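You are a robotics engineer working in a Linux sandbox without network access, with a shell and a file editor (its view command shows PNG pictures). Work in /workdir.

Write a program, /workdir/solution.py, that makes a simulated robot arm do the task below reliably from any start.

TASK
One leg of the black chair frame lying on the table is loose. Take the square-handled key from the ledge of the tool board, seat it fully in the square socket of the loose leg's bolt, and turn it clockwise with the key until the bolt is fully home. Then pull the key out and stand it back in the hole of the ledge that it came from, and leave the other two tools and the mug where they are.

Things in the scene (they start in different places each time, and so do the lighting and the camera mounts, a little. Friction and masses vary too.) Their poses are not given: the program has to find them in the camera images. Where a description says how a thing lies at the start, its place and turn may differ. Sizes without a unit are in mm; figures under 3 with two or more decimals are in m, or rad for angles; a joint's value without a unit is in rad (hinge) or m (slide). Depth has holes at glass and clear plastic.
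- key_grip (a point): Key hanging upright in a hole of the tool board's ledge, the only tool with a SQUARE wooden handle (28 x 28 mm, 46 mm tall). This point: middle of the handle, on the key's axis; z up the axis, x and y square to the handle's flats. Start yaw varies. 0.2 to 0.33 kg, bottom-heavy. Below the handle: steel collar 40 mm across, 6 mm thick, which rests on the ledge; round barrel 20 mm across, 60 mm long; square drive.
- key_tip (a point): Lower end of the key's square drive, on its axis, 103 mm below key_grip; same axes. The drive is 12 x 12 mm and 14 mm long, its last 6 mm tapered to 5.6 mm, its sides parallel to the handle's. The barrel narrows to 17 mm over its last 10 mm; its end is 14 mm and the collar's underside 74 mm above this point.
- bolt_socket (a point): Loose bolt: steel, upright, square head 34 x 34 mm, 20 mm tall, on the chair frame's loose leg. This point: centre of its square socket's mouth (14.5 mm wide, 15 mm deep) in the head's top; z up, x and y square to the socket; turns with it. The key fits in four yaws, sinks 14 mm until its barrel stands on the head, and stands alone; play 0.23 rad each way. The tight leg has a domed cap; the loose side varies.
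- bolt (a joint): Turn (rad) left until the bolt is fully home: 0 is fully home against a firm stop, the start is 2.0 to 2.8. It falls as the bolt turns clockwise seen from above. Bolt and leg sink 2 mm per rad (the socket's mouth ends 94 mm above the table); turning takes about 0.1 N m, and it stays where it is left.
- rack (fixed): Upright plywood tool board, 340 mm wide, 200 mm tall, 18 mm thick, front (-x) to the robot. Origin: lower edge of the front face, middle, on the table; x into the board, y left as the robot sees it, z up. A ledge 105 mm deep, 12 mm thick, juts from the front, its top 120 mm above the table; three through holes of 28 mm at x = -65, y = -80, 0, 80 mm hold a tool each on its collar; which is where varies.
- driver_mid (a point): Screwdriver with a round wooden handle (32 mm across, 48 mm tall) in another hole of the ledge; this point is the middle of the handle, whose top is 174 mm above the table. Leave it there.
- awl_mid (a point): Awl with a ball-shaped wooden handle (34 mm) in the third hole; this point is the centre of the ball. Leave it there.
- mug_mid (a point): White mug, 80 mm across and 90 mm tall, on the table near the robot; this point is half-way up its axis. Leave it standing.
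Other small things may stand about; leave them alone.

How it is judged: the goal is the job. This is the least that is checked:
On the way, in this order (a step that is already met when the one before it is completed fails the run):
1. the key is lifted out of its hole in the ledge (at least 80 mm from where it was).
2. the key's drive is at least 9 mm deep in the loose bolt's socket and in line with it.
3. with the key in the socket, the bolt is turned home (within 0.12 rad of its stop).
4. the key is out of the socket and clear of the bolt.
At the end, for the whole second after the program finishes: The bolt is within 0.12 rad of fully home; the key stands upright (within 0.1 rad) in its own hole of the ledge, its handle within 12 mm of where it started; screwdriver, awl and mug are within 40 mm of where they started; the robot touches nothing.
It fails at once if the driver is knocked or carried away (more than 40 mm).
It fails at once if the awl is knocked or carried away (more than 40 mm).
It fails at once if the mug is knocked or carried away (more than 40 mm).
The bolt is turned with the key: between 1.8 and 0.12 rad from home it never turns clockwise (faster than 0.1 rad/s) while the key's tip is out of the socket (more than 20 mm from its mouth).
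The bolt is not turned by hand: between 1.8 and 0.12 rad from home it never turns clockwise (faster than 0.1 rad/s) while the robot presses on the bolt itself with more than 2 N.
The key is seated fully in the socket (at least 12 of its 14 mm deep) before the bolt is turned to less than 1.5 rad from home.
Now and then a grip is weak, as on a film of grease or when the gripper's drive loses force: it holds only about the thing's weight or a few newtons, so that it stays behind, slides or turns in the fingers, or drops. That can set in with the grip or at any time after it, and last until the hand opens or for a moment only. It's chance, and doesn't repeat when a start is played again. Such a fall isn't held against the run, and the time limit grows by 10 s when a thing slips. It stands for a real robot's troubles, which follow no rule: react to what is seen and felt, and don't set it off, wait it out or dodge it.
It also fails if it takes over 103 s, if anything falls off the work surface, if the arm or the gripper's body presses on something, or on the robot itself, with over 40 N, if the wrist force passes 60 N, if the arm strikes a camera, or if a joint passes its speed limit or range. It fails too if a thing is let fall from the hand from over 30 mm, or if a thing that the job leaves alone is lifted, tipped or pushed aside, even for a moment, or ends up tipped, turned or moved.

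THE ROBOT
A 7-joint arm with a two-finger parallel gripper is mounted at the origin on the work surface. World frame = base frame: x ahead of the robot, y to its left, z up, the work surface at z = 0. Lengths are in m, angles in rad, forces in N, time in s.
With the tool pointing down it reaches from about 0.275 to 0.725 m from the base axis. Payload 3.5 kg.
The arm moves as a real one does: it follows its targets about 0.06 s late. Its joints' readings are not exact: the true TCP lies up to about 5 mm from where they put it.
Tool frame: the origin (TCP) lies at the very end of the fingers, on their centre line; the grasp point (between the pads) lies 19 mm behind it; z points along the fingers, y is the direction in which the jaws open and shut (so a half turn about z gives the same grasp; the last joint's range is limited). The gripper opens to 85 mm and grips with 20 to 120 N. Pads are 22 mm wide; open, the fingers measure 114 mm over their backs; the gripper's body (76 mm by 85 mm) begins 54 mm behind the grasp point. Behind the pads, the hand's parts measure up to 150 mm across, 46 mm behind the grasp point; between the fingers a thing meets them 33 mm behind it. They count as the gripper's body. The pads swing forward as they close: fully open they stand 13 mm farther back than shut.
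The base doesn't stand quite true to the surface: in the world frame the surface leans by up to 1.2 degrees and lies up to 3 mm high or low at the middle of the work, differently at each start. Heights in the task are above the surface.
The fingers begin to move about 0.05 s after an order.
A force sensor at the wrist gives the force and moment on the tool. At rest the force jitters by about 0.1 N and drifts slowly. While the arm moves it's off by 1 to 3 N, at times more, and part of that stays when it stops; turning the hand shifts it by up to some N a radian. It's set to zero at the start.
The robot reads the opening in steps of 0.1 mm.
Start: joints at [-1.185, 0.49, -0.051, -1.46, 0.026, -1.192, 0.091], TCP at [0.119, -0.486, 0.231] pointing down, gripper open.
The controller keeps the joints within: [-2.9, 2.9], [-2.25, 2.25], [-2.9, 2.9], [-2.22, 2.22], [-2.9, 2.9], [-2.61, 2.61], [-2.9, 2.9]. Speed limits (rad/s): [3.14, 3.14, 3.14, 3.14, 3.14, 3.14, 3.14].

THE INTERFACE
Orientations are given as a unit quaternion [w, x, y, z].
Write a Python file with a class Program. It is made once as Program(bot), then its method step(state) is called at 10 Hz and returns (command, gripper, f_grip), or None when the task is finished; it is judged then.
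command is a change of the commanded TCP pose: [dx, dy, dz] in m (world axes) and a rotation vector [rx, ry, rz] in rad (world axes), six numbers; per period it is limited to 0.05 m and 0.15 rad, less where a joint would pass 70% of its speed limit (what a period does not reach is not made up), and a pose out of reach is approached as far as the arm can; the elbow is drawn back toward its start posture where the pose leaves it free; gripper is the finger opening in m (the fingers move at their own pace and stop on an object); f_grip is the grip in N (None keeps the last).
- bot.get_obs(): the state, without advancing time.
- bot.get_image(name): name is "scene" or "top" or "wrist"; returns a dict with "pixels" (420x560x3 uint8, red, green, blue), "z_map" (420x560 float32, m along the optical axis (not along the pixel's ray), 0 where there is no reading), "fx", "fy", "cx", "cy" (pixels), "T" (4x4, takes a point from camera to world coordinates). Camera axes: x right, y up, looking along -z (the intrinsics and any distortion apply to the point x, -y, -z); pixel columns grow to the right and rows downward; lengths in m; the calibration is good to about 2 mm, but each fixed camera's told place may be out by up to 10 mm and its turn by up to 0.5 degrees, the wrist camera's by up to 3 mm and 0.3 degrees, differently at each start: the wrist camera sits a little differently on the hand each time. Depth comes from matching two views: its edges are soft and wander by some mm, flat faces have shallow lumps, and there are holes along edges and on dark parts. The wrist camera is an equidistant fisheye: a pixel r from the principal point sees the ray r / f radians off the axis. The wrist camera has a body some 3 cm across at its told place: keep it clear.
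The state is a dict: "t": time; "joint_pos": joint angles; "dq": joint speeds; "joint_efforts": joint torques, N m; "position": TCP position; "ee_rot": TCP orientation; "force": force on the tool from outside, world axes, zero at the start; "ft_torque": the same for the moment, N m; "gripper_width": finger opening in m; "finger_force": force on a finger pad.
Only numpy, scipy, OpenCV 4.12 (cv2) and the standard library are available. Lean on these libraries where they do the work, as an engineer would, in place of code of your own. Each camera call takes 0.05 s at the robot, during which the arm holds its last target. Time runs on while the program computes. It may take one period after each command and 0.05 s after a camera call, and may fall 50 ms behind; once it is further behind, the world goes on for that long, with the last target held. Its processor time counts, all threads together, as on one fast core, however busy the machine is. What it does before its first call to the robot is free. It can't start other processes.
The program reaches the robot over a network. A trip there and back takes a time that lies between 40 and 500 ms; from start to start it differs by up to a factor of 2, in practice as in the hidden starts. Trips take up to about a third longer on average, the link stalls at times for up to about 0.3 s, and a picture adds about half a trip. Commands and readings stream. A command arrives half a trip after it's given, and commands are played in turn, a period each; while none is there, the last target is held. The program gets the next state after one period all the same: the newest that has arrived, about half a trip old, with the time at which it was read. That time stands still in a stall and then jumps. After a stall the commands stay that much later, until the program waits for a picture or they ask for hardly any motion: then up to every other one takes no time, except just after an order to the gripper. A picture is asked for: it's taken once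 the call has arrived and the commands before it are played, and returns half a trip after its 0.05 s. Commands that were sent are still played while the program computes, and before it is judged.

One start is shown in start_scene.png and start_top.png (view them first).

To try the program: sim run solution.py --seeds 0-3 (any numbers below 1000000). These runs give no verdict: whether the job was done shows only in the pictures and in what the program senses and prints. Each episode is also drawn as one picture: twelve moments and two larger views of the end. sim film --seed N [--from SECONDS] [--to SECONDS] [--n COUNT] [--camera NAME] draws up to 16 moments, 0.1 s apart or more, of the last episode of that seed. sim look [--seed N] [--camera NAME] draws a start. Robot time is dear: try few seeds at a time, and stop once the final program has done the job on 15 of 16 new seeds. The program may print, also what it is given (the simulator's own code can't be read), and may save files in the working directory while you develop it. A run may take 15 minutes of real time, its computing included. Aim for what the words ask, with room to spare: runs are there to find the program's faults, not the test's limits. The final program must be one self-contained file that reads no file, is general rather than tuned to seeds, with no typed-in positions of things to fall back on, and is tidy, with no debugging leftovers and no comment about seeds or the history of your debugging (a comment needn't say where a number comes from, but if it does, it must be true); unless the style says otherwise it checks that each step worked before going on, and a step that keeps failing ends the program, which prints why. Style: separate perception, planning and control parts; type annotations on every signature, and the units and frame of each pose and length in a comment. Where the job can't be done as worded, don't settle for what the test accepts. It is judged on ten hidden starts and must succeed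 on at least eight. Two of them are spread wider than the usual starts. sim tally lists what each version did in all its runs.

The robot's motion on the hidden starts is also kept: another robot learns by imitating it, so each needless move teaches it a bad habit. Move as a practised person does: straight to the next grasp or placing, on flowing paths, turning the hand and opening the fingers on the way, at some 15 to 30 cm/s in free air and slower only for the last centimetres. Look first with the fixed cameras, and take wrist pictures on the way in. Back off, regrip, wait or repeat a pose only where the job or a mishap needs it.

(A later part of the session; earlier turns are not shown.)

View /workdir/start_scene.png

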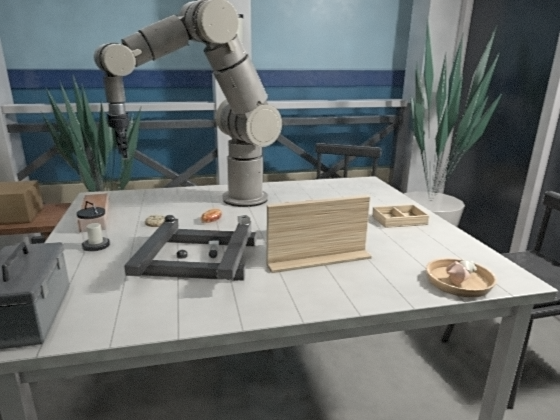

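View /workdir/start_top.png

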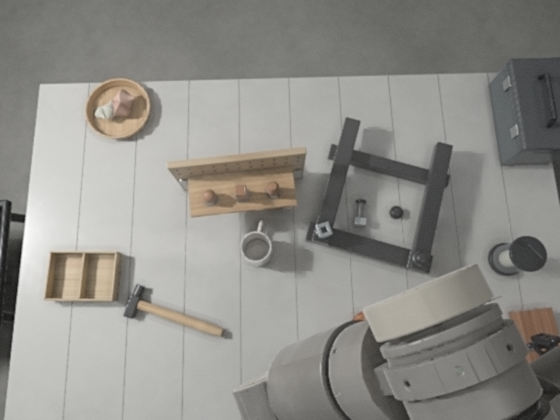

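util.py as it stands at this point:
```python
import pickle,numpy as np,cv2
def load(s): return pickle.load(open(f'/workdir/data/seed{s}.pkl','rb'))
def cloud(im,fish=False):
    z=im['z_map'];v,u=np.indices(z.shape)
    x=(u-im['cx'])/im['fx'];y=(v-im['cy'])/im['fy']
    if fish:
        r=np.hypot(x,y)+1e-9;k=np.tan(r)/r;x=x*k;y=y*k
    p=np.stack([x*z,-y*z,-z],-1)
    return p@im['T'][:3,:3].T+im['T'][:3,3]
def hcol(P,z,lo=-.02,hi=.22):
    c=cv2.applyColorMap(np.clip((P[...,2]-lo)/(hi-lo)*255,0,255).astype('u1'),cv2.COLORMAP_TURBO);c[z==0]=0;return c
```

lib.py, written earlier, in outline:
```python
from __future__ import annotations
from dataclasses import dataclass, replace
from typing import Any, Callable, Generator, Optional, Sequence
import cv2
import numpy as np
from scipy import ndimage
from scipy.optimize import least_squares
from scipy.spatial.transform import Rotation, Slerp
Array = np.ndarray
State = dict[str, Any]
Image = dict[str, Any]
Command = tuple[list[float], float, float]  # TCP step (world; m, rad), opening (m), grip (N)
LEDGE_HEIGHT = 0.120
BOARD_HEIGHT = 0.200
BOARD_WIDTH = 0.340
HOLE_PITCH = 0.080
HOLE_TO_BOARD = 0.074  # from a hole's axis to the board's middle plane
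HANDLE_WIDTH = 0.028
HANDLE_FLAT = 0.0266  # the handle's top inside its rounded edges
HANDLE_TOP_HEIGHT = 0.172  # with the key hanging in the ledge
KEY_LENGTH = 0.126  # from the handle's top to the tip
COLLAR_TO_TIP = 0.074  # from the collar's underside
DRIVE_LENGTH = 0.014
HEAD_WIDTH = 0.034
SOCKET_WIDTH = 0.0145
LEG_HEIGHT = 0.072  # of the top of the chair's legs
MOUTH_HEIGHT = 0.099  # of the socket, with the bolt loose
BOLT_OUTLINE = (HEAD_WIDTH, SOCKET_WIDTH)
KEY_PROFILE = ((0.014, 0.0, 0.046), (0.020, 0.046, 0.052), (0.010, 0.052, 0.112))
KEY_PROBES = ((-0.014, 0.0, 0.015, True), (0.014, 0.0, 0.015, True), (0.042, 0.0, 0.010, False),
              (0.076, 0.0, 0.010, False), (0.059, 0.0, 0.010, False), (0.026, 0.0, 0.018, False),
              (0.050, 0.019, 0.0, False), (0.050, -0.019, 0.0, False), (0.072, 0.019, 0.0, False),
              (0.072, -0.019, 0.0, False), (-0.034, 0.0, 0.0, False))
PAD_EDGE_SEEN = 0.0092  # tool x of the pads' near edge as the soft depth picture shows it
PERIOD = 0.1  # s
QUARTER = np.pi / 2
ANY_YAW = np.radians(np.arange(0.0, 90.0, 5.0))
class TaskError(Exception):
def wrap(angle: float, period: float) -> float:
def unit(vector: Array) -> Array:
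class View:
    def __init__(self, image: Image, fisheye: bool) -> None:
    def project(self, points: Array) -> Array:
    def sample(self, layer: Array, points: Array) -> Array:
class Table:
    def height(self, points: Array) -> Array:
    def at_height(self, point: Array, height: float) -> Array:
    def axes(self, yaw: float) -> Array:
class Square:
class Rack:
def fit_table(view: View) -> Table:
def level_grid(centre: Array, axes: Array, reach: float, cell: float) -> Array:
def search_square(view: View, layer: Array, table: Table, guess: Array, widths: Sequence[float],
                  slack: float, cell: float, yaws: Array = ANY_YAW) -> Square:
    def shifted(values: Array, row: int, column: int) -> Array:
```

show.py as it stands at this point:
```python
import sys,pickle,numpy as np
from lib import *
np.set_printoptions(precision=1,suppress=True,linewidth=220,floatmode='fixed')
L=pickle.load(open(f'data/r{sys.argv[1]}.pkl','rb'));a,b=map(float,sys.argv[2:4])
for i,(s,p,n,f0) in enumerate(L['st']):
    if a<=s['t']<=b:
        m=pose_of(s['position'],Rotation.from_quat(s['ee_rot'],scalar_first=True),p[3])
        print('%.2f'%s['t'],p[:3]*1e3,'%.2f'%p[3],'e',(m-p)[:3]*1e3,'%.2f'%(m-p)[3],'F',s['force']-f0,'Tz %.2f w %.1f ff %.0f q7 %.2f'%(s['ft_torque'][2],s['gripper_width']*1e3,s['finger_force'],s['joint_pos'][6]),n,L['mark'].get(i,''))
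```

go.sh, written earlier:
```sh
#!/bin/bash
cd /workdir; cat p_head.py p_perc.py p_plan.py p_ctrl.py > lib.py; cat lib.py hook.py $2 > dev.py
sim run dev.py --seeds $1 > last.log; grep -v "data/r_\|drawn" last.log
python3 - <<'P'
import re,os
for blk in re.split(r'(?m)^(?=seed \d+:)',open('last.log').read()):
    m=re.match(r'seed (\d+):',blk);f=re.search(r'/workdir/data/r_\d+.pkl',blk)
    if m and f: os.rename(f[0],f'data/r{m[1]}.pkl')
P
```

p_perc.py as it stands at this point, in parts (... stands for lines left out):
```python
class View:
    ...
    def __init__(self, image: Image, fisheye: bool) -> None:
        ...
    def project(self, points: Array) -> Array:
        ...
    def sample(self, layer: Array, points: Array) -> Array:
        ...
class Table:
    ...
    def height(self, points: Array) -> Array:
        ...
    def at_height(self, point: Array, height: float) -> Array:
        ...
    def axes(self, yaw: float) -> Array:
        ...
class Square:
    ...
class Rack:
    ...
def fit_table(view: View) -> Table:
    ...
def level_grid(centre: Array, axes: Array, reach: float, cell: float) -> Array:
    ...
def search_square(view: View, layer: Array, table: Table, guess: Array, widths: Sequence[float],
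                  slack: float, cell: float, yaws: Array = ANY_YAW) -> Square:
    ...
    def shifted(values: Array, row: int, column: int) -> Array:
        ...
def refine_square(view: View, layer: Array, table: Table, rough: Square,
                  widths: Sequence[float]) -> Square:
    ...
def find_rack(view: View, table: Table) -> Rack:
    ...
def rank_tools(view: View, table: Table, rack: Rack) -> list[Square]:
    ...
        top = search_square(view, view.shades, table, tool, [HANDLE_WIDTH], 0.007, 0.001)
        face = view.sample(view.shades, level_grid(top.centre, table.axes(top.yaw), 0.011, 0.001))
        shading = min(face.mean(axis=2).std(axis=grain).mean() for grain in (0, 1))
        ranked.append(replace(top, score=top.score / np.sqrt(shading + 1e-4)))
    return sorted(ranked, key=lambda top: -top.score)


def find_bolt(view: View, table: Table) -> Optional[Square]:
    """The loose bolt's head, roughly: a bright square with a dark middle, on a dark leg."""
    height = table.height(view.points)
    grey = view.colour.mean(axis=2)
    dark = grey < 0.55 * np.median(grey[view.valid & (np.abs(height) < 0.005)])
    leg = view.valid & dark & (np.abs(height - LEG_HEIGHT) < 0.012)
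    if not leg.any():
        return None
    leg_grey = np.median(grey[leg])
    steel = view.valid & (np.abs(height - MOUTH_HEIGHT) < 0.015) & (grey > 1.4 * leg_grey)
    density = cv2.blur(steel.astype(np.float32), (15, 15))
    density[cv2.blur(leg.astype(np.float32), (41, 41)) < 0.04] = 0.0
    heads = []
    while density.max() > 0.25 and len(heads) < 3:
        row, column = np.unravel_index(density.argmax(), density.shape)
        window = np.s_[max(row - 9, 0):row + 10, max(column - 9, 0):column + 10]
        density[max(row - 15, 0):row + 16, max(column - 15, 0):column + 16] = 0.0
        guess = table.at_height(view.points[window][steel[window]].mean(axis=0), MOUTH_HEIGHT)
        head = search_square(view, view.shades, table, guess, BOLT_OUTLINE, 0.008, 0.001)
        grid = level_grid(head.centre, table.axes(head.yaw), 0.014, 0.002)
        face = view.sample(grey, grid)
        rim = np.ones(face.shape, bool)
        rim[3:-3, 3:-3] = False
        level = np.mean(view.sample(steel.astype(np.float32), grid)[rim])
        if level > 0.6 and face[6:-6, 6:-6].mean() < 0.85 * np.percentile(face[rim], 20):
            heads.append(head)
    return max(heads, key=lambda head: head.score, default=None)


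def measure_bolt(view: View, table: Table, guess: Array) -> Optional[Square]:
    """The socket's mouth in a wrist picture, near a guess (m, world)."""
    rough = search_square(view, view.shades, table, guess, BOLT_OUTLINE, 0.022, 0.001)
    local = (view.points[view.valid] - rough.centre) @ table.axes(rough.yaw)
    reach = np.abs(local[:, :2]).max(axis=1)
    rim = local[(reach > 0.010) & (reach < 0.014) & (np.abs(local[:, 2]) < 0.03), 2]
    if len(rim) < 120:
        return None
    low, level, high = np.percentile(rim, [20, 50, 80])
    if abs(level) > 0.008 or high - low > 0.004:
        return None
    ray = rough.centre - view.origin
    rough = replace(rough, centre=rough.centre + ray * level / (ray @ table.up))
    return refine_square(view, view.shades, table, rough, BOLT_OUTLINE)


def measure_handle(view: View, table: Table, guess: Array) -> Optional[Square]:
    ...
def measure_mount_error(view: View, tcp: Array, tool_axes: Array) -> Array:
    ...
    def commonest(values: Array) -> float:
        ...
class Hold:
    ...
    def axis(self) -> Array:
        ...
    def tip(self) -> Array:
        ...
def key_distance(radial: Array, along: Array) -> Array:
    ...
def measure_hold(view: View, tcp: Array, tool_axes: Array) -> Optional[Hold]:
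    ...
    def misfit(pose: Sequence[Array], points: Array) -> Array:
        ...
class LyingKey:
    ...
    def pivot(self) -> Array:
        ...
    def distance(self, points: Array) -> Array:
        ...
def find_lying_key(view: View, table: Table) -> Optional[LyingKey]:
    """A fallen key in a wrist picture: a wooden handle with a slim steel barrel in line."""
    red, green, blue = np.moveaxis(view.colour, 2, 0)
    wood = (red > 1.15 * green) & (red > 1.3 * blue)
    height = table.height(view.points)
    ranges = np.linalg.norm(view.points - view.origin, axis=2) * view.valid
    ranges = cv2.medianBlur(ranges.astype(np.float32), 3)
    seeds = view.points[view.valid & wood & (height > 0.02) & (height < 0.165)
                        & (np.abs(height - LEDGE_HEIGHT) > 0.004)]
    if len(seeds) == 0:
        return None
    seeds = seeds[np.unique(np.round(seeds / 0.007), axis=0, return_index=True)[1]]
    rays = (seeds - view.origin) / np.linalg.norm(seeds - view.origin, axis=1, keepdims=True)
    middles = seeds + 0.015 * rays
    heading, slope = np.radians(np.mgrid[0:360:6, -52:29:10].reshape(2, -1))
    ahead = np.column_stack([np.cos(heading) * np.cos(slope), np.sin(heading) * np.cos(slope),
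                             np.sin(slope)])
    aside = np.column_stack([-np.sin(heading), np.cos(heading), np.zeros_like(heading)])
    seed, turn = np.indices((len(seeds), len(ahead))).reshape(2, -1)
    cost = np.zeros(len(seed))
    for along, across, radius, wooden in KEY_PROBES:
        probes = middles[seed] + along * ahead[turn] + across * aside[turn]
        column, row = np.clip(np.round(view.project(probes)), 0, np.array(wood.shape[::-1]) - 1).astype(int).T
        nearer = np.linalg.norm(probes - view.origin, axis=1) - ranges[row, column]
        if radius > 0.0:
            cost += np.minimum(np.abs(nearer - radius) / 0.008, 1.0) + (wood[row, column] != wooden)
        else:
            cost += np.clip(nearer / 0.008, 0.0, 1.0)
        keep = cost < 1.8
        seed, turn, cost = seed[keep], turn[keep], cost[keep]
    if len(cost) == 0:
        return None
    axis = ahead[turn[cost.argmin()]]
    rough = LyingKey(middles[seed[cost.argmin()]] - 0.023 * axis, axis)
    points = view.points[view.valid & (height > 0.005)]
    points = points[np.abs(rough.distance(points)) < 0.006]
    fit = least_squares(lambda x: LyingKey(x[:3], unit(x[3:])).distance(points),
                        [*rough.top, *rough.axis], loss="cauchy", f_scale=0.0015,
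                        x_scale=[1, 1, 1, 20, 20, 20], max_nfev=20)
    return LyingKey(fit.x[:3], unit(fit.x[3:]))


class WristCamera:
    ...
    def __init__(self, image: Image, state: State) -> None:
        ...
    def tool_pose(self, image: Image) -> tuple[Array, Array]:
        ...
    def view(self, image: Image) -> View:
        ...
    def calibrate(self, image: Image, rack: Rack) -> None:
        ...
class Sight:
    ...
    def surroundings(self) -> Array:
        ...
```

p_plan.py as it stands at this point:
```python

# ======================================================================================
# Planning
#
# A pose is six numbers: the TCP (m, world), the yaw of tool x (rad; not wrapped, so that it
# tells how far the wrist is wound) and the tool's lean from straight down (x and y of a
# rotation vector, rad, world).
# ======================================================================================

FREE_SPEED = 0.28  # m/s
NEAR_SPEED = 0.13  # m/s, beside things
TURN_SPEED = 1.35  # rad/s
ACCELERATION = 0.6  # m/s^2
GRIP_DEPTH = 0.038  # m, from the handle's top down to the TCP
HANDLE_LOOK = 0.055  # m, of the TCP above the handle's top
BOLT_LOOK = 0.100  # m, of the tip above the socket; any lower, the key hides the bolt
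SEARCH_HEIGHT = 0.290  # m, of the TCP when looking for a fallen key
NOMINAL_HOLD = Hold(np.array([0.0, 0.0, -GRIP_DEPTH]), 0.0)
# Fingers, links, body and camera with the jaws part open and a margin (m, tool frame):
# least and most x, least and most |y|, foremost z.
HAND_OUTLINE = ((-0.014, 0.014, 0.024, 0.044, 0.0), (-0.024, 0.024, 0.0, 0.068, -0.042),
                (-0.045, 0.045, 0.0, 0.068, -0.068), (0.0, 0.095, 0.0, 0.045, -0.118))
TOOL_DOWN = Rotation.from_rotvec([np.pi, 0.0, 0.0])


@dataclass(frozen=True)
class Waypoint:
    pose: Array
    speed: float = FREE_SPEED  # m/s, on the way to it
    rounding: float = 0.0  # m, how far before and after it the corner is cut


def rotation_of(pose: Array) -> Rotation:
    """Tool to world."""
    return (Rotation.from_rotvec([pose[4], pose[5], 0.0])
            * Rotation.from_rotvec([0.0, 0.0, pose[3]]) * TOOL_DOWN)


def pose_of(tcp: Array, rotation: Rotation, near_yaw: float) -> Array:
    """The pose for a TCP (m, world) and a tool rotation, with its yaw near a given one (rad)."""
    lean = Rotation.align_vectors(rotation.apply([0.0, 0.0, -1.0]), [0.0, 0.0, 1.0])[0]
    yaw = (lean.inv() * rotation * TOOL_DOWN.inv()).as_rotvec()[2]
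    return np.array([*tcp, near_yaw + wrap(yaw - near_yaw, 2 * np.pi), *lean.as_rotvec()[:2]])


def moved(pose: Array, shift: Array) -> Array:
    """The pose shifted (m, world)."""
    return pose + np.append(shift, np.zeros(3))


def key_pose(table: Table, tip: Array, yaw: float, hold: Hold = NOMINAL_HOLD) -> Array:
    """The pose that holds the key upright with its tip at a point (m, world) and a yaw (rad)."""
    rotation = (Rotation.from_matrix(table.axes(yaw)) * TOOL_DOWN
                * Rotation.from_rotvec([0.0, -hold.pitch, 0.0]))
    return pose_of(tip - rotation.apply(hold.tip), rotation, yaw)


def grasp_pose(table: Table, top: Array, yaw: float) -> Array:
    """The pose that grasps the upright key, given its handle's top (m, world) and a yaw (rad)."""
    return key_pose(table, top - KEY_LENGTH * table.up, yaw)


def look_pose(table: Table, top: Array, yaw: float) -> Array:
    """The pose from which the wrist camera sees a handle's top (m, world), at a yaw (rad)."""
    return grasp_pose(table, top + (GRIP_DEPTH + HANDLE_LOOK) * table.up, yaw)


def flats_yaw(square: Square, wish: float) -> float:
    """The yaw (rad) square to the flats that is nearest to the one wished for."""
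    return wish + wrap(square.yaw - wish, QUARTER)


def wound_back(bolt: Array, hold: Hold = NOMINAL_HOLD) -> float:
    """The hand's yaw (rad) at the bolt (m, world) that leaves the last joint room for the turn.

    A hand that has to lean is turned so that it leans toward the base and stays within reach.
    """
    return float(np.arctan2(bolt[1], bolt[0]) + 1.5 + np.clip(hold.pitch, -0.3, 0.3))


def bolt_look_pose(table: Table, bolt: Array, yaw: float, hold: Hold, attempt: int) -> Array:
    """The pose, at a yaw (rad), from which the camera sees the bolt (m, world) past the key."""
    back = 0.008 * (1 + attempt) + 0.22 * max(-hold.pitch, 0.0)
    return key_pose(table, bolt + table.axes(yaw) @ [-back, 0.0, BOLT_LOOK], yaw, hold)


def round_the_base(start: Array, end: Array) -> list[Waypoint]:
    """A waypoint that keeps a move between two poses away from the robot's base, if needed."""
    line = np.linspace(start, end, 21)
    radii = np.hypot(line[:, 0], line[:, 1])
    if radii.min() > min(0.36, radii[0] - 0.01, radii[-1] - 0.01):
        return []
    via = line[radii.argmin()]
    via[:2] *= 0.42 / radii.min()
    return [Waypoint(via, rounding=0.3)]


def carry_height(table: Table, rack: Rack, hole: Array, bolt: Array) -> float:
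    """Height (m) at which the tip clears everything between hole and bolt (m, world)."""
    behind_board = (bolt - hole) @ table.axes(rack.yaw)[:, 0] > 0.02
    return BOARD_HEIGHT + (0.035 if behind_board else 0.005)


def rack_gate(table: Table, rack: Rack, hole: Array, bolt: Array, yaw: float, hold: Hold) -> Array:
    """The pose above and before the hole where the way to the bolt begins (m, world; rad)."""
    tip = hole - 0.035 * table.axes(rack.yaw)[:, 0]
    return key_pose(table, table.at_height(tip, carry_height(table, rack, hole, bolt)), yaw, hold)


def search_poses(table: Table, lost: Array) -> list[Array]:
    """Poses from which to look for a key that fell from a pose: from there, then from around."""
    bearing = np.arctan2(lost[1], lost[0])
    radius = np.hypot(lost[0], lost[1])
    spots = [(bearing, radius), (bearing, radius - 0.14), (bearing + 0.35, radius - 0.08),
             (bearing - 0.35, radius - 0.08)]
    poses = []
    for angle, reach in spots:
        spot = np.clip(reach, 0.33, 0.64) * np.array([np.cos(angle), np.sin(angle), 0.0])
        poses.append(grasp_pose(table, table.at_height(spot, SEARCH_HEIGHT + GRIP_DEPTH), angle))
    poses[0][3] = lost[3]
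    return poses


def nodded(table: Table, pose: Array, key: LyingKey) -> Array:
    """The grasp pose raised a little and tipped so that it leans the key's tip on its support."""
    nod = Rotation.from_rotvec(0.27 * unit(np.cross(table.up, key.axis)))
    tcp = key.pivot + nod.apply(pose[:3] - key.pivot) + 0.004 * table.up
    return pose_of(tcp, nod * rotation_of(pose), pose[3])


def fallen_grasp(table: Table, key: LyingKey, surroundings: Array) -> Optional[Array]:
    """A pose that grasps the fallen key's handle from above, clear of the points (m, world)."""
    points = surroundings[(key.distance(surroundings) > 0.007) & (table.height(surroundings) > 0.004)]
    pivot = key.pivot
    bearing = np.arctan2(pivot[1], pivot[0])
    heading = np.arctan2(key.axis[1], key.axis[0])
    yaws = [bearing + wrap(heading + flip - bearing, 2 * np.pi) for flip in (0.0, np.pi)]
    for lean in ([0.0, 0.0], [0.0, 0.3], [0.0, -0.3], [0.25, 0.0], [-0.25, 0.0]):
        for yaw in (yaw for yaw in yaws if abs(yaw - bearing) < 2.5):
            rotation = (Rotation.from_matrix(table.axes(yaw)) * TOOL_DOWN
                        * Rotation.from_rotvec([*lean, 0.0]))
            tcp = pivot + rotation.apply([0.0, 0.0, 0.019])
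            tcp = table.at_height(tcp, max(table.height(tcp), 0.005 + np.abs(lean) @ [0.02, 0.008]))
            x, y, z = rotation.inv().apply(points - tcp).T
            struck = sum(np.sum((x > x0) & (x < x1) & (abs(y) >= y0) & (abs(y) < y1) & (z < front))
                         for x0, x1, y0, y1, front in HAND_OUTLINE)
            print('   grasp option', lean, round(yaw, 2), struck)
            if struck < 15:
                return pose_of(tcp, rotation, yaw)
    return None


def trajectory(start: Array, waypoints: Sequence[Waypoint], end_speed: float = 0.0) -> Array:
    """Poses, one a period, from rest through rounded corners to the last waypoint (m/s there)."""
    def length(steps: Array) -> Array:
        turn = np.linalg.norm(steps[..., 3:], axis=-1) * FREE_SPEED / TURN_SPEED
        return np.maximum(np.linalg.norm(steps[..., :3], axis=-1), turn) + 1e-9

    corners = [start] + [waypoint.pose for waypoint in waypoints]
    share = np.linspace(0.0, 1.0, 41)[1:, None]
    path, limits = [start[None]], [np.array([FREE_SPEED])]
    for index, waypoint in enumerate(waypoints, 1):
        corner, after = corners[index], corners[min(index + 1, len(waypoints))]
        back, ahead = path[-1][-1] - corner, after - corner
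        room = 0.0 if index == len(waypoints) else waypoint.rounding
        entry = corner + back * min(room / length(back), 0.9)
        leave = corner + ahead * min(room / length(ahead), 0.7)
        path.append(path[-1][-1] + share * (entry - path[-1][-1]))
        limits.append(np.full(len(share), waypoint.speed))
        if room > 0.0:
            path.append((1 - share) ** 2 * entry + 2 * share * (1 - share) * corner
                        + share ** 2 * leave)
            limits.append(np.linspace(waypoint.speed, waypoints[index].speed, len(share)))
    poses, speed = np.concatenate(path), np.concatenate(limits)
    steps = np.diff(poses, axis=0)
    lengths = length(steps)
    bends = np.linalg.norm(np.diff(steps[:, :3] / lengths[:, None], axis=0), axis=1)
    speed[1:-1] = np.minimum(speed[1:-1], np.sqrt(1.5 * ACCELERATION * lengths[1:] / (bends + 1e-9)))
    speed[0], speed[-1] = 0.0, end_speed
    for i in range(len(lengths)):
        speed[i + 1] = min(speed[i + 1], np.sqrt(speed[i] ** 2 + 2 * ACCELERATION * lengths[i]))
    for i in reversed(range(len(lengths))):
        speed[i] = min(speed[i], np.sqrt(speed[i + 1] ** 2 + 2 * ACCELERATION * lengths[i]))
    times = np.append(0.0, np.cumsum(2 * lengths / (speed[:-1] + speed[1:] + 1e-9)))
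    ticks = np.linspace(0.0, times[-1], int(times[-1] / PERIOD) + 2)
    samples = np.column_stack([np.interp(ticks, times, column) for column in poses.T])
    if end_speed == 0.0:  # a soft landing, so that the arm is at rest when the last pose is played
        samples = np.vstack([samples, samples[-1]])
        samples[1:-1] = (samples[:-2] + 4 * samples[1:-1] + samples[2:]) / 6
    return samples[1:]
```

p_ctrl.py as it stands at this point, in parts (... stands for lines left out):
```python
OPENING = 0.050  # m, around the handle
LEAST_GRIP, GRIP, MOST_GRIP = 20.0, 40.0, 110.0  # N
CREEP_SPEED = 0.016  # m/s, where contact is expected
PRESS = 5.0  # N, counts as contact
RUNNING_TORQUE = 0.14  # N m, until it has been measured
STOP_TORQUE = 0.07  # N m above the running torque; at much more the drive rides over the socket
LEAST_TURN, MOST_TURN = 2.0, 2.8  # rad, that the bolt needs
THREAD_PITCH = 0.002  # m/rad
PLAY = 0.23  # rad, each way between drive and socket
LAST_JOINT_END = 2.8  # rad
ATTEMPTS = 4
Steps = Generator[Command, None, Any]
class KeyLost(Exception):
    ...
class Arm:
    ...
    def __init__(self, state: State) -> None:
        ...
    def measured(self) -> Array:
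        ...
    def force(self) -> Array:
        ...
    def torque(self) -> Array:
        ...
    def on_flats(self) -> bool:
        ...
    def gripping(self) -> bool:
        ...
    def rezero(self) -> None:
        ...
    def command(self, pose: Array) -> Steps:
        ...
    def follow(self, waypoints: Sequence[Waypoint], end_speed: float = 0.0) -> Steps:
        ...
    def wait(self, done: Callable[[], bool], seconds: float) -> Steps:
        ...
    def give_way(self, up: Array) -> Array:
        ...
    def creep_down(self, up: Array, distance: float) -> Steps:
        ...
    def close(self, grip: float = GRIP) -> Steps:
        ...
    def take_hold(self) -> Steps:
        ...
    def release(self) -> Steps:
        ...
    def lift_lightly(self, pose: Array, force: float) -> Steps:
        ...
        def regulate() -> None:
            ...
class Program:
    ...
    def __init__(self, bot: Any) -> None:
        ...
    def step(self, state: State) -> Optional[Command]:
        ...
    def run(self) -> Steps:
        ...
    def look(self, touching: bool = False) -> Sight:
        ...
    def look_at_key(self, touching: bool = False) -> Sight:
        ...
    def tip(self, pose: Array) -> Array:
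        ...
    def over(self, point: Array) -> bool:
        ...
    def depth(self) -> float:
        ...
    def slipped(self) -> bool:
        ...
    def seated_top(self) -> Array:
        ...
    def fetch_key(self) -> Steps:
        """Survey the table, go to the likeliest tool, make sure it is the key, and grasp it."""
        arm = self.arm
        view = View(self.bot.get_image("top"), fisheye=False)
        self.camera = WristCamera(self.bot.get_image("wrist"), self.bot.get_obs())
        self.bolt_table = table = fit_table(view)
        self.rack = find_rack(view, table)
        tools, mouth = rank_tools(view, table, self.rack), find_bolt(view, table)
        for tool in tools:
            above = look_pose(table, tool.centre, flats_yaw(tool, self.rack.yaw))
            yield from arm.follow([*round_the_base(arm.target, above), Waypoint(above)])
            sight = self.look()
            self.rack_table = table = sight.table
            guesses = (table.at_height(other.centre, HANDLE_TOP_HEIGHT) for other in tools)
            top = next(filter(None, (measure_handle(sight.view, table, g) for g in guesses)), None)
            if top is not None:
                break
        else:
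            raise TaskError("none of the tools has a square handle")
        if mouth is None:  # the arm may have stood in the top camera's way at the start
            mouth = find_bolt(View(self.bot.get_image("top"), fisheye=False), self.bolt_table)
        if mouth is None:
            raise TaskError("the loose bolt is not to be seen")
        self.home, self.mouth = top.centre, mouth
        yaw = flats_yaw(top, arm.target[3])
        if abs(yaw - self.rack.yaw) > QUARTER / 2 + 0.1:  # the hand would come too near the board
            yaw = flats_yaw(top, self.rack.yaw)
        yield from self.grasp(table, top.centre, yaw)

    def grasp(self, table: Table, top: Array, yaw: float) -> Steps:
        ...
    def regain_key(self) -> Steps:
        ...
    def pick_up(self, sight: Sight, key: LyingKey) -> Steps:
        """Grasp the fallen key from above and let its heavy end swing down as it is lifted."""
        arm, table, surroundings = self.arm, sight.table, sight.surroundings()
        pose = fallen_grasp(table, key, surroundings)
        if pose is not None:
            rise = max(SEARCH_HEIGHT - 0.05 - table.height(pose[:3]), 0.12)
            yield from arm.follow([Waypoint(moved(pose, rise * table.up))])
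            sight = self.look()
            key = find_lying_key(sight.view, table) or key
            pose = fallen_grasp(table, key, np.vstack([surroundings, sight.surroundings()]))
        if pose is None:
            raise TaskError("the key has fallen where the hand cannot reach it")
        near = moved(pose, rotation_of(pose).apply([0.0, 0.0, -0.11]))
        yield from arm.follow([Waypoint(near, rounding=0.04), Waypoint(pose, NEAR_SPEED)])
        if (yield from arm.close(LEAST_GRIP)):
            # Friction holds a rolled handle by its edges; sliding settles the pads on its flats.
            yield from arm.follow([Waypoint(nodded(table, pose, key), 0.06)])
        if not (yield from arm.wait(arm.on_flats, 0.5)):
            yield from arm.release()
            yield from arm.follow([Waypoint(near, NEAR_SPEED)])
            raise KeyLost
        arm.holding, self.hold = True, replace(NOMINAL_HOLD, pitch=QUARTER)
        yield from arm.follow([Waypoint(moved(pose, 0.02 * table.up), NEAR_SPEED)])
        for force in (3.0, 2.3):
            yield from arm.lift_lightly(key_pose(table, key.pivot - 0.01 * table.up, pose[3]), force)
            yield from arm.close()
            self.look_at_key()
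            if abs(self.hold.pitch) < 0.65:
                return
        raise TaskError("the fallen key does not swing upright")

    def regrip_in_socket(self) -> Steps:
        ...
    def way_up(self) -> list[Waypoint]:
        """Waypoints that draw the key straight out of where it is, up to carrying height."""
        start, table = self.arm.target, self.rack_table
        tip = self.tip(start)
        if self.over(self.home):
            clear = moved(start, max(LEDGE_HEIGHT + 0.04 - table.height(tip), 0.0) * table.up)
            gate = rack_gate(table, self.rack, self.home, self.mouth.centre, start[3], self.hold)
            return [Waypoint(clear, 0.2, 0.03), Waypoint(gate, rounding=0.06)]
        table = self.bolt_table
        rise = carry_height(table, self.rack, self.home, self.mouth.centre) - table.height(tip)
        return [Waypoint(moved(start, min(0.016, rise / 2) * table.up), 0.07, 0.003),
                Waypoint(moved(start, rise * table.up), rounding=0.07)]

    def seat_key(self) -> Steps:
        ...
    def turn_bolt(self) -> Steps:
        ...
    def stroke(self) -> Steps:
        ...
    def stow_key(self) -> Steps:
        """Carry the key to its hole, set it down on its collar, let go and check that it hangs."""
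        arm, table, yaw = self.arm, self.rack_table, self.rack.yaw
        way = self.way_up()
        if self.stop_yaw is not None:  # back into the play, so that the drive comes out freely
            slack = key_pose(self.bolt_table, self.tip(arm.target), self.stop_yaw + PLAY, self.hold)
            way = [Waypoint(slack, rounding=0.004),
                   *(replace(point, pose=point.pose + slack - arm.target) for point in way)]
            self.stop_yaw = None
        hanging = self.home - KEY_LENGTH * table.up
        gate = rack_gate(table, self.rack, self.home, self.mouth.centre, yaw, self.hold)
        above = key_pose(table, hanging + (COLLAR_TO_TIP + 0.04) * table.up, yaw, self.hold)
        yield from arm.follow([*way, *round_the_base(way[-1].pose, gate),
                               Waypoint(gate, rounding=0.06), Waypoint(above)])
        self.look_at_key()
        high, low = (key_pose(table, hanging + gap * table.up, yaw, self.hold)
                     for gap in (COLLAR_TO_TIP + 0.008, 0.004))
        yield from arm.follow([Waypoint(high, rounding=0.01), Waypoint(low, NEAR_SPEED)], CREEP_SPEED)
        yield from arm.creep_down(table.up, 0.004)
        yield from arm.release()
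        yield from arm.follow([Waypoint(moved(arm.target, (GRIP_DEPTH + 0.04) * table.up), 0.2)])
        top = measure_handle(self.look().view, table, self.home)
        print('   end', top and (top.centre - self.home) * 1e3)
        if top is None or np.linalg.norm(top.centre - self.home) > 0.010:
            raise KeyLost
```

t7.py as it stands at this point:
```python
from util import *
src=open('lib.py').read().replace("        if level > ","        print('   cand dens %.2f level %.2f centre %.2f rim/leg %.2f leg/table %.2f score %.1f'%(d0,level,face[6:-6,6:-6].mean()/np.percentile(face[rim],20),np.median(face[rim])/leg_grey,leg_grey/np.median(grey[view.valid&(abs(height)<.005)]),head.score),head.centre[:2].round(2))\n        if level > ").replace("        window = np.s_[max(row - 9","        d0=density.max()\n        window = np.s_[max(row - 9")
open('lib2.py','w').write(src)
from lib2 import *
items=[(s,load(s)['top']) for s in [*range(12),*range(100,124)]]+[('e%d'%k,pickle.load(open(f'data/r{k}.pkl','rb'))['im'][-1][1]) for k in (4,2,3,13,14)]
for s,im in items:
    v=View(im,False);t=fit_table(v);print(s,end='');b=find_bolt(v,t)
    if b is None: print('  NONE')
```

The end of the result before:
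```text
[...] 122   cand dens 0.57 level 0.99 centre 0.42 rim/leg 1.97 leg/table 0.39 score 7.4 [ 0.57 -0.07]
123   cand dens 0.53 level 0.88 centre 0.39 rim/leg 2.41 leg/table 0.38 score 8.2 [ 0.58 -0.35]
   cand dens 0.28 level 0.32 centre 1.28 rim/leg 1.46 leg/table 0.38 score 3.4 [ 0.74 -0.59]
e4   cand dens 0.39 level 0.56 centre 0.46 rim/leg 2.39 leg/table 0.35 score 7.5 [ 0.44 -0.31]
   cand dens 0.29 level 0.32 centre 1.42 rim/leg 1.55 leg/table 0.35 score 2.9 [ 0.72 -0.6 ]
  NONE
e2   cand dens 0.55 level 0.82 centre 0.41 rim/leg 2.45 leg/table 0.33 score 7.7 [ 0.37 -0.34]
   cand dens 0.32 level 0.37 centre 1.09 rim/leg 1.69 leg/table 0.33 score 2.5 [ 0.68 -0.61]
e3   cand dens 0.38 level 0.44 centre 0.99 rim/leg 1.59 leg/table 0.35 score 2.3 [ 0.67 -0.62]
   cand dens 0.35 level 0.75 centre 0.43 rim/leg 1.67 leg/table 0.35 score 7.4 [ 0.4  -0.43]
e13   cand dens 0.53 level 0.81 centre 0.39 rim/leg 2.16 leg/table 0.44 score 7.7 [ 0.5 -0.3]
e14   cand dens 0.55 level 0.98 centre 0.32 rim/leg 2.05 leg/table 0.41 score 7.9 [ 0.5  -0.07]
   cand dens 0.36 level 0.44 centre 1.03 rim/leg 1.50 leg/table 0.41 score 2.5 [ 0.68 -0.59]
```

```bash
cd /workdir; python3 - <<'E'
s=open('p_perc.py').read()
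a=s.index('def find_bolt');b=s.index('def measure_bolt')
s=s[:a]+'''def find_bolt(view: View, table: Table) -> Optional[Square]:
    """The loose bolt's head, roughly: a bright square with a dark middle, on a dark leg."""
    height = table.height(view.points)
    grey = view.colour.mean(axis=2)
    dark = grey < 0.65 * np.median(grey[view.valid & (np.abs(height) < 0.005)])
    near = view.valid & (np.hypot(view.points[..., 0], view.points[..., 1]) < 0.82)
    leg = near & dark & (np.abs(height - LEG_HEIGHT) < 0.012)
    if not leg.any():
        return None
    steel = near & (np.abs(height - MOUTH_HEIGHT) < 0.018) & (grey > 1.3 * np.median(grey[leg]))
    density = cv2.blur(steel.astype(np.float32), (15, 15))
    density[cv2.blur(leg.astype(np.float32), (41, 41)) < 0.03] = 0.0
    while density.max() > 0.15:
        row, column = np.unravel_index(density.argmax(), density.shape)
        window = np.s_[max(row - 9, 0):row + 10, max(column - 9, 0):column + 10]
        density[window] = 0.0
        guess = table.at_height(view.points[window][steel[window]].mean(axis=0), MOUTH_HEIGHT)
        head = search_square(view, view.shades, table, guess, BOLT_OUTLINE, 0.010, 0.001)
        face = view.sample(grey, level_grid(head.centre, table.axes(head.yaw), 0.014, 0.002))
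        rim = np.ones(face.shape, bool)
        rim[3:-3, 3:-3] = False
        if head.score > 5.5 and face[6:-6, 6:-6].mean() < 0.7 * np.percentile(face[rim], 20):
            return head
    return None


'''+s[b:]
s=s.replace("BOLT_OUTLINE, 0.022, 0.001)","BOLT_OUTLINE, 0.024, 0.001)")
s=s.replace('''        column, row = np.clip(np.round(view.project(probes)), 0, np.array(wood.shape[::-1]) - 1).astype(int).T
''','''        column, row = np.clip(np.round(view.project(probes)), 0, last_pixel).astype(int).T
''').replace("    cost = np.zeros(len(seed))\n","    cost = np.zeros(len(seed))\n    last_pixel = np.array(wood.shape[::-1]) - 1\n")
s=s.replace('''            cost += np.minimum(np.abs(nearer - radius) / 0.008, 1.0) + (wood[row, column] != wooden)
''','''            cost += np.minimum(np.abs(nearer - radius) / 0.008, 1.0)
            cost += wood[row, column] != wooden
''')
open('p_perc.py','w').write(s)

p=open('p_plan.py').read()
p=p.replace("            print('   grasp option', lean, round(yaw, 2), struck)\n","")
p=p.replace("TOOL_DOWN =",'''SHOULDER = np.array([0.0, 0.0, 0.345])  # m, world
ARM_REACH = 0.740  # m, from shoulder to wrist with the elbow still a little bent
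HAND_LENGTH = 0.361  # m, from wrist to TCP
TOOL_DOWN =''',1)
p=p.replace("def key_pose",'''def within_reach(pose: Array) -> Array:
    """A pose in free air, drawn toward the base as far as the arm needs to reach it."""
    wrist = pose[:3] - rotation_of(pose).apply([0.0, 0.0, HAND_LENGTH]) - SHOULDER
    excess = np.hypot(wrist[0], wrist[1]) - np.sqrt(ARM_REACH ** 2 - wrist[2] ** 2)
    return moved(pose, -max(excess, 0.0) * unit(wrist * [1.0, 1.0, 0.0]))


def key_pose''')
p=p.replace("return grasp_pose(table, top + (GRIP_DEPTH + HANDLE_LOOK) * table.up, yaw)","return within_reach(grasp_pose(table, top + (GRIP_DEPTH + HANDLE_LOOK) * table.up, yaw))")
p=p.replace("    return key_pose(table, bolt + table.axes(yaw) @ [-back, 0.0, BOLT_LOOK], yaw, hold)","    tip = bolt + table.axes(yaw) @ [-back, 0.0, BOLT_LOOK]\n    return within_reach(key_pose(table, tip, yaw, hold))")
p=p.replace('''    return key_pose(table, table.at_height(tip, carry_height(table, rack, hole, bolt)), yaw, hold)''','''    tip = table.at_height(tip, carry_height(table, rack, hole, bolt))
    return within_reach(key_pose(table, tip, yaw, hold))''')
p=p.replace('''    speed[1:-1] = np.minimum(speed[1:-1], np.sqrt(1.5 * ACCELERATION * lengths[1:] / (bends + 1e-9)))
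''','''    cornering = np.sqrt(1.5 * ACCELERATION * lengths[1:] / (bends + 1e-9))
    speed[1:-1] = np.minimum(speed[1:-1], cornering)
''')
p=p.replace('''    points = surroundings[(key.distance(surroundings) > 0.007) & (table.height(surroundings) > 0.004)]
''','''    points = surroundings[table.height(surroundings) > 0.004]
    points = points[key.distance(points) > 0.007]
''')
open('p_plan.py','w').write(p)

c=open('p_ctrl.py').read()
c=c.replace('''            clear = moved(start, max(LEDGE_HEIGHT + 0.04 - table.height(tip), 0.0) * table.up)
            gate = rack_gate(table, self.rack, self.home, self.mouth.centre, start[3], self.hold)
            return [Waypoint(clear, 0.2, 0.03), Waypoint(gate, rounding=0.06)]
''','''            out, clear = (moved(start, (LEDGE_HEIGHT + gap - table.height(tip)) * table.up)
                          for gap in (0.005, 0.045))
            gate = rack_gate(table, self.rack, self.home, self.mouth.centre, start[3], self.hold)
            return [Waypoint(out, 0.2, 0.005), Waypoint(within_reach(clear), rounding=0.03),
                    Waypoint(gate, rounding=0.06)]
''').replace("        if self.over(self.home):\n","        if self.over(self.home) and table.height(tip) < LEDGE_HEIGHT:\n")
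c=c.replace("Waypoint(moved(start, rise * table.up), rounding=0.07)]","Waypoint(within_reach(moved(start, rise * table.up)), rounding=0.07)]")
c=c.replace("Waypoint(gate, rounding=0.06), Waypoint(above)])","Waypoint(gate, rounding=0.06), Waypoint(within_reach(above))])")
c=c.replace("yield from arm.follow([Waypoint(moved(pose, rise * table.up))])","yield from arm.follow([Waypoint(within_reach(moved(pose, rise * table.up)))])")
c=c.replace('''        self.home, self.mouth = top.centre, mouth
''','''        # The top camera misplaces the bolt much as it misplaced the key.
        error = min((top.centre - tool.centre for tool in tools), key=np.linalg.norm)
        self.home, self.mouth = top.centre, replace(mouth, centre=mouth.centre + error)
''')
c=c.replace('''            yield from arm.lift_lightly(key_pose(table, key.pivot - 0.01 * table.up, pose[3]), force)
''','''            yield from arm.lift_lightly(upright, force)
''').replace("        for force in (3.0, 2.3):","        upright = key_pose(table, key.pivot - 0.01 * table.up, pose[3])\n        for force in (3.0, 2.3):")
c=c.replace('''        yield from arm.follow([Waypoint(high, rounding=0.01), Waypoint(low, NEAR_SPEED)], CREEP_SPEED)
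''','''        yield from arm.follow([Waypoint(high, rounding=0.01), Waypoint(low, NEAR_SPEED)],
                              CREEP_SPEED)
''')
open('p_ctrl.py','w').write(c)
E
cat p_head.py p_perc.py p_plan.py p_ctrl.py > lib.py; python3 - <<'E'
from util import *
from lib import *
import time
items=[(s,load(s)['top']) for s in [*range(12),*range(100,124)]]+[('e%d'%k,pickle.load(open(f'data/r{k}.pkl','rb'))['im'][-1][1]) for k in (4,2,3,13,14)]
for s,im in items:
    v=View(im,False);t=fit_table(v);b=find_bolt(v,t)
    c=v.project(b.centre).astype(int);im=dict(im,pixels=im['pixels'].copy(),z_map=im['z_map'].copy());cv2.circle(im['pixels'],c,20,(150,150,150),-1);cv2.circle(im['z_map'],c,20,.4,-1)
    t0=time.process_time();h=find_bolt(View(im,False),t);print(s,round(b.score,1),h,round(time.process_time()-t0,2),end=' | ')
E
for s in 102 105 112 119; do ./go.sh $s; done
```

```text
0 8.0 None 0.03 | 1 7.1 None 0.02 | 2 7.9 None 0.02 | 3 7.0 None 0.02 | 4 8.1 None 0.02 | 5 7.5 None 0.02 | 6 7.4 None 0.02 | 7 8.0 None 0.02 | 8 8.2 None 0.02 | 9 8.0 None 0.02 | 10 8.0 None 0.02 | 11 8.1 None 0.02 | 100 7.1 None 0.02 | 101 8.6 None 0.02 | 102 6.9 None 0.02 | 103 8.4 None 0.02 | 104 8.0 None 0.02 | 105 7.4 None 0.04 | 106 7.8 None 0.02 | 107 7.9 None 0.05 | 108 8.4 None 0.02 | 109 8.2 None 0.03 | 110 8.3 None 0.03 | 111 8.0 None 0.03 | 112 8.1 None 0.03 | 113 7.4 None 0.03 | 114 8.3 None 0.06 | 115 8.0 None 0.02 | 116 7.2 None 0.03 | 117 7.3 None 0.03 | 118 8.3 None 0.02 | 119 7.7 None 0.03 | 120 8.6 None 0.02 | 121 7.6 None 0.03 | 122 7.4 None 0.02 | 123 8.2 None 0.03 | e4 7.5 None 0.03 | e2 7.6 None 0.03 | e3 7.4 None 0.03 | e13 7.8 None 0.02 | e14 7.9 None 0.02 | seed 102: ran (27.34 s, 0.34 s of it while the program computed)
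  peaks (forces smoothed over 0.04 s; joint_speed as a share of its limit): {'wrist_N': 22.57, 'joint_speed': 0.37}
  printed:
       hold [ -2.22   0.   -36.76] -0.5
       mouth [-8.04 -4.46  2.62] 0.09833759388122787
       seat True 0.013850987644709064
       stop 2.91377880967673 2.8137041960921874 0.12306684321390252 0.2211395750419278
       hold [ -2.46   0.   -36.78] -0.4
       end [1.41 0.57 0.06]
    The bolt is home and the key is back in its hole.
       CHECK start 2.44 end 0.002
1 run
seed 105: ran (28.35 s, 0.38 s of it while the program computed)
  peaks (forces smoothed over 0.04 s; joint_speed as a share of its limit): {'wrist_N': 19.37, 'joint_speed': 0.36}
  printed:
       hold [ -1.3    0.   -38.08] 0.4
       mouth [-0.47 -0.67  4.38] 0.09820230888176414
       seat True 0.013936624358227262
       stop 2.6914804237046495 2.5955081546506764 0.11181804838552836 0.23277958844291263
       hold [ -1.03   0.   -38.15] -0.2
       end [1.06 2.   0.27]
    The bolt is home and the key is back in its hole.
       CHECK start 2.22 end 0.017
1 run
seed 112: ran (25.07 s, 0.19 s of it while the program computed)
  peaks (forces smoothed over 0.04 s; joint_speed as a share of its limit): {'wrist_N': 17.35, 'joint_speed': 0.36}
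  printed:
       hold [ -1.95   0.   -36.96] -0.1
       mouth [-4.13 -3.44  1.36] 0.09889135168660668
       seat True 0.013604659751170355
       stop 3.107199540271262 3.0245900207379868 0.12060579330997488 0.23137503759908015
       hold [ -2.04   0.   -36.89] 0.0
       end [0.2  3.97 0.14]
    The bolt is home and the key is back in its hole.
       CHECK start 2.68 end -0.001
1 run
seed 119: ran (25.48 s, 0.24 s of it while the program computed)
  peaks (forces smoothed over 0.04 s; joint_speed as a share of its limit): {'wrist_N': 25.34, 'joint_speed': 0.47}
  printed:
       hold [ -0.7    0.   -37.79] -0.1
       mouth [ 1.66 -4.15  0.7 ] 0.09874902100544516
       seat True 0.013662804552897324
       stop 3.035727307432303 2.939063079334707 0.1407520816831127 0.2470500611230959
       hold [ -0.71   0.   -37.79] -0.1
       end [1.34 0.53 0.13]
    The bolt is home and the key is back in its hole.
       CHECK start 2.56 end 0.034
1 run
```

```bash
cd /workdir; cat > t8.py <<'E'
from util import *
from lib import *
np.set_printoptions(precision=1,suppress=True,linewidth=200)
for s in (112,119,105,102,13,14,15,16,17):
    L=pickle.load(open(f'data/r{s}.pkl','rb'));I=L['im'];S=L['st'];C=WristCamera(I[1][1],I[1][2]);v=View(I[0][1],False);t=fit_table(v);r=find_rack(v,t);k=rank_tools(v,t,r)[0];C.calibrate(I[2][1],r)
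    v=C.view(I[2][1]);t=fit_table(v);h=measure_handle(v,t,t.at_height(k.centre,.172));home=h.centre
    hold=measure_hold(C.view(I[4][1]),*C.tool_pose(I[4][1]));e=measure_handle(C.view(I[5][1]),t,home)
    top=lambda st:(st['position']+Rotation.from_quat(st['ee_rot'],scalar_first=True).apply(hold.top)-home)*1e3
    g=[x for x in S if x[0]['finger_force']>20]
    def nb(im):
        v=C.view(im);P=(v.points[v.valid]-home);A=t.axes(r.yaw);Q=P@A;o=[]
        for tl in r.tools:
            d=(tl-k.centre)@A
            if abs(d[1])>.04: m=(np.hypot(Q[:,0]-d[0],Q[:,1]-d[1])<.035)&(Q[:,2]>-.018)&(Q[:,2]<.01);o.append(P[m].mean(0))
        return np.mean(o,0)*1e3
    F=np.array([x[0]['force']-x[3] for x in S[I[4][3]:] if x[0]['finger_force']>20])[:-6]
    print(s,'grasp',top(g[1][0]),'release',top(g[-1][0]),'end',(e.centre-home)*1e3,'neighbours',nb(I[4][1])-nb(I[2][1]),nb(I[5][1])-nb(I[2][1]),'F',abs(F).max(0))
E
python3 t8.py
```

```text
112 grasp [-0.2 -2.3  0.3] release [-0.2  1.3  0.3] end [0.2 4.  0.1] neighbours [ 0.1  0.  -0. ] [ 0.5 -0.1  0. ] F [1.2 1.3 1.5]
119 grasp [-0.9  0.9  0.2] release [0.2 0.5 0.3] end [1.3 0.5 0.1] neighbours [-0.  -0.3  0.4] [ 0.2 -0.1  0.2] F [1.6 1.  1.9]
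105 grasp [-0.8 -0.   0.5] release [-0.1  0.7  0.5] end [1.1 2.  0.3] neighbours [-2.5 -5.4  1.7] [-2.6 -5.2  1.9] F [0.9 0.9 1.9]
102 grasp [-1.8 -1.4  0.1] release [-0.2  0.9  0.1] end [1.4 0.6 0.1] neighbours [-0.2 -0.2 -0.1] [ 0.2 -0.6  0.2] F [1.1 1.2 1.5]
13 grasp [-0.2 -1.5  0.4] release [0.1 1.1 0.4] end [2.1 2.7 0.3] neighbours [ 0.6 -4.2 -0.9] [ 0.3 -3.7 -0.9] F [1.7 1.  1.4]
14 grasp [-0.1 -1.3  0.2] release [0.4 0.6 0.2] end [2.8 1.  0.2] neighbours [-8.3 -5.4  0.5] [-8.7 -5.   0.2] F [1.4 1.4 1.8]
15 grasp [-1.1  0.2  0.3] release [0.1 0.3 0.3] end [1.6 0.6 0.3] neighbours [-11.3  -0.2   0.8] [-10.7   0.2   0.7] F [1.3 1.2 1.6]
16 grasp [-1.6  0.3  0.4] release [-0.   0.7  0.3] end [2.1 0.8 0.2] neighbours [ 0.4 -0.2  0.4] [0.2 0.4 0.1] F [0.8 2.6 1.8]
17 grasp [-0.8 -0.5  0.3] release [0.3 0.7 0.3] end [1.8 1.3 0.1] neighbours [-0.  -0.  -0.2] [ 0.3 -0.3 -0.3] F [1.5 1.4 1.5]
```

```bash
cd /workdir; python3 - <<'E'
import pickle,glob,numpy as np
np.set_printoptions(precision=1,suppress=True)
for s in (112,119,105,102,13,14,15,16,17,12,11,10,0):
    S=pickle.load(open(f'data/r{s}.pkl','rb'))['st'];k=[x for x in S if 'seat_key/creep' in x[2]]
    print(s,[((x[0]['position']-x[1][:3])[:2]*1e3) for x in k[1:7:2]],'latF %.1f'%max(np.hypot(*(x[0]['force']-x[3])[:2]) for x in k[:-2]),'turn latF %.1f'%max(np.hypot(*(x[0]['force']-x[3])[:2]) for x in S if 'stroke' in x[2]))
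E
python3 show.py 112 3.9 6.3 | cut -c1-100
```

```text
112 [array([-0.5, -0.4]), array([ 0.5, -0.3]), array([ 0.2, -0.3])] latF 0.8 turn latF 6.8
119 [array([-0. ,  1.3]), array([0. , 1.1]), array([-0.,  1.])] latF 1.5 turn latF 9.9
105 [array([ 1.1, -1.4]), array([-0.6,  0.5]), array([0.6, 0.8])] latF 0.9 turn latF 8.4
102 [array([-1.2, -1.4]), array([-0.6, -0.9]), array([ 0.4, -1.6])] latF 1.0 turn latF 8.0
13 [array([-0.4, -0.5]), array([ 0.3, -0.6]), array([ 0.1, -0.5])] latF 1.2 turn latF 9.3
14 [array([ 0.9, -0.3]), array([ 2.1, -0.3]), array([ 1.1, -0.2])] latF 0.6 turn latF 5.5
15 [array([ 0.2, -1.2]), array([ 1. , -0.7]), array([ 0.3, -0.7])] latF 1.1 turn latF 7.6
16 [array([-0.6, -0.9]), array([-0.1, -1.1]), array([ 0.5, -1.3])] latF 1.0 turn latF 8.2
17 [array([-0.3, -0. ]), array([ 0.4, -0.1]), array([ 0.7, -0.3])] latF 2.2 turn latF 9.8
12 [array([0.6, 0.3]), array([1.3, 0.3]), array([0.8, 0.3])] latF 0.8 turn latF 5.2
11 [array([0.2, 1. ]), array([-0.1,  0.9]), array([0.8, 1. ])] latF 1.9 turn latF 7.5
10 [array([-0.8, -0.9]), array([ 0.2, -1.1]), array([-0.1, -0.9])] latF 1.5 turn latF 5.6
0 [array([-0.3, -0.6]), array([-0.2, -1. ]), array([-0.1, -0.6])] latF 1.3 turn latF 5.2
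3.96 [623.1 255.2 238.4] 0.77 e [-13.5 -20.5   0.9] -0.05 F [ 1.7  1.6 -0.2] Tz 0.00 w 50.0 ff 0 q7 
4.08 [627.0 260.9 238.5] 0.78 e [ -9.5 -14.5   0.4] -0.03 F [ 0.8  0.3 -0.4] Tz -0.01 w 50.0 ff 0 q7
4.17 [627.7 262.0 238.5] 0.79 e [-5.9 -9.8  0.8] -0.02 F [-0.3  0.3  0.8] Tz -0.01 w 50.0 ff 0 q7 -0
4.57 [627.2 258.9 236.7] 0.80 e [-0.6  0.4  3.0] -0.01 F [0.2 0.3 0.2] Tz -0.00 w 50.0 ff 0 q7 -0.12
4.63 [628.1 257.5 229.4] 0.82 e [-1.2  1.8 10.7] -0.03 F [0.1 0.3 0.5] Tz 0.00 w 50.0 ff 0 q7 -0.12 
4.74 [629.6 255.1 217.2] 0.85 e [-1.3  2.2 21.4] -0.06 F [-0.7 -0.1  1.5] Tz -0.01 w 50.0 ff 0 q7 -0
4.86 [631.5 252.1 200.5] 0.90 e [-0.5  3.6 29.3] -0.08 F [-0.5  0.2  1.5] Tz -0.01 w 50.0 ff 0 q7 -0
4.97 [633.2 249.4 181.9] 0.94 e [-1.3  4.2 32.3] -0.07 F [ 0.0 -0.8  0.9] Tz -0.02 w 50.0 ff 0 q7 -0
5.07 [634.1 248.3 166.2] 0.96 e [-0.6  3.1 30.1] -0.04 F [0.7 0.8 2.1] Tz -0.01 w 50.0 ff 0 q7 -0.26
5.16 [634.3 248.0 153.7] 0.96 e [ 0.1  0.8 25.1] -0.02 F [-0.7 -0.0  1.0] Tz 0.01 w 50.0 ff 0 q7 -0.
5.26 [634.5 247.9 142.7] 0.96 e [ 0.8 -1.6 20.4] -0.01 F [ 0.2 -0.8 -1.6] Tz 0.00 w 50.0 ff 0 q7 -0.
5.35 [634.6 247.8 135.4] 0.96 e [ 1.1 -1.6 16.9] -0.00 F [-0.3 -0.5 -1.7] Tz -0.01 w 50.0 ff 0 q7 -0
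5.47 [634.6 247.7 132.5] 0.96 e [ 0.7 -0.8  8.1] -0.00 F [ 0.3 -0.4 -0.7] Tz -0.01 w 50.0 ff 0 q7 -0
5.56 [634.6 247.7 132.0] 0.96 e [ 0.4 -0.8  2.6] -0.00 F [ 0.2  0.3 -0.3] Tz -0.01 w 50.0 ff 0 q7 -0
5.67 [634.6 247.7 132.0] 0.96 e [-0.1 -1.0  0.2] -0.00 F [0.2 0.1 0.3] Tz 0.00 w 50.0 ff 0 q7 -0.32 
5.77 [634.6 247.7 132.0] 0.96 e [-0.1 -0.7  0.4] -0.00 F [0.2 0.1 0.2] Tz 0.01 w 47.6 ff 0 q7 -0.32 
5.83 [634.6 247.7 132.0] 0.96 e [ 0.5 -0.6  1.0] -0.00 F [0.3 0.1 0.1] Tz 0.00 w 39.2 ff 0 q7 -0.32 
5.95 [634.6 247.7 132.0] 0.96 e [ 0.9 -0.7  1.4] -0.00 F [-0.7 -0.8 -1.5] Tz -0.01 w 27.6 ff 39 q7 -
6.07 [634.6 247.8 136.0] 0.96 e [ 1.1 -0.6 -2.5] -0.00 F [-1.1 -0.0  5.2] Tz -0.01 w 27.6 ff 40 q7 -
6.16 [634.5 247.9 144.8] 0.96 e [  1.2  -0.7 -11.3] -0.00 F [-0.5 -1.0  2.1] Tz -0.02 w 27.6 ff 40 q
6.26 [634.2 248.0 159.2] 0.96 e [  0.1  -0.9 -24.1] -0.00 F [ 0.6  0.1 -2.5] Tz -0.00 w 27.6 ff 39 q
```

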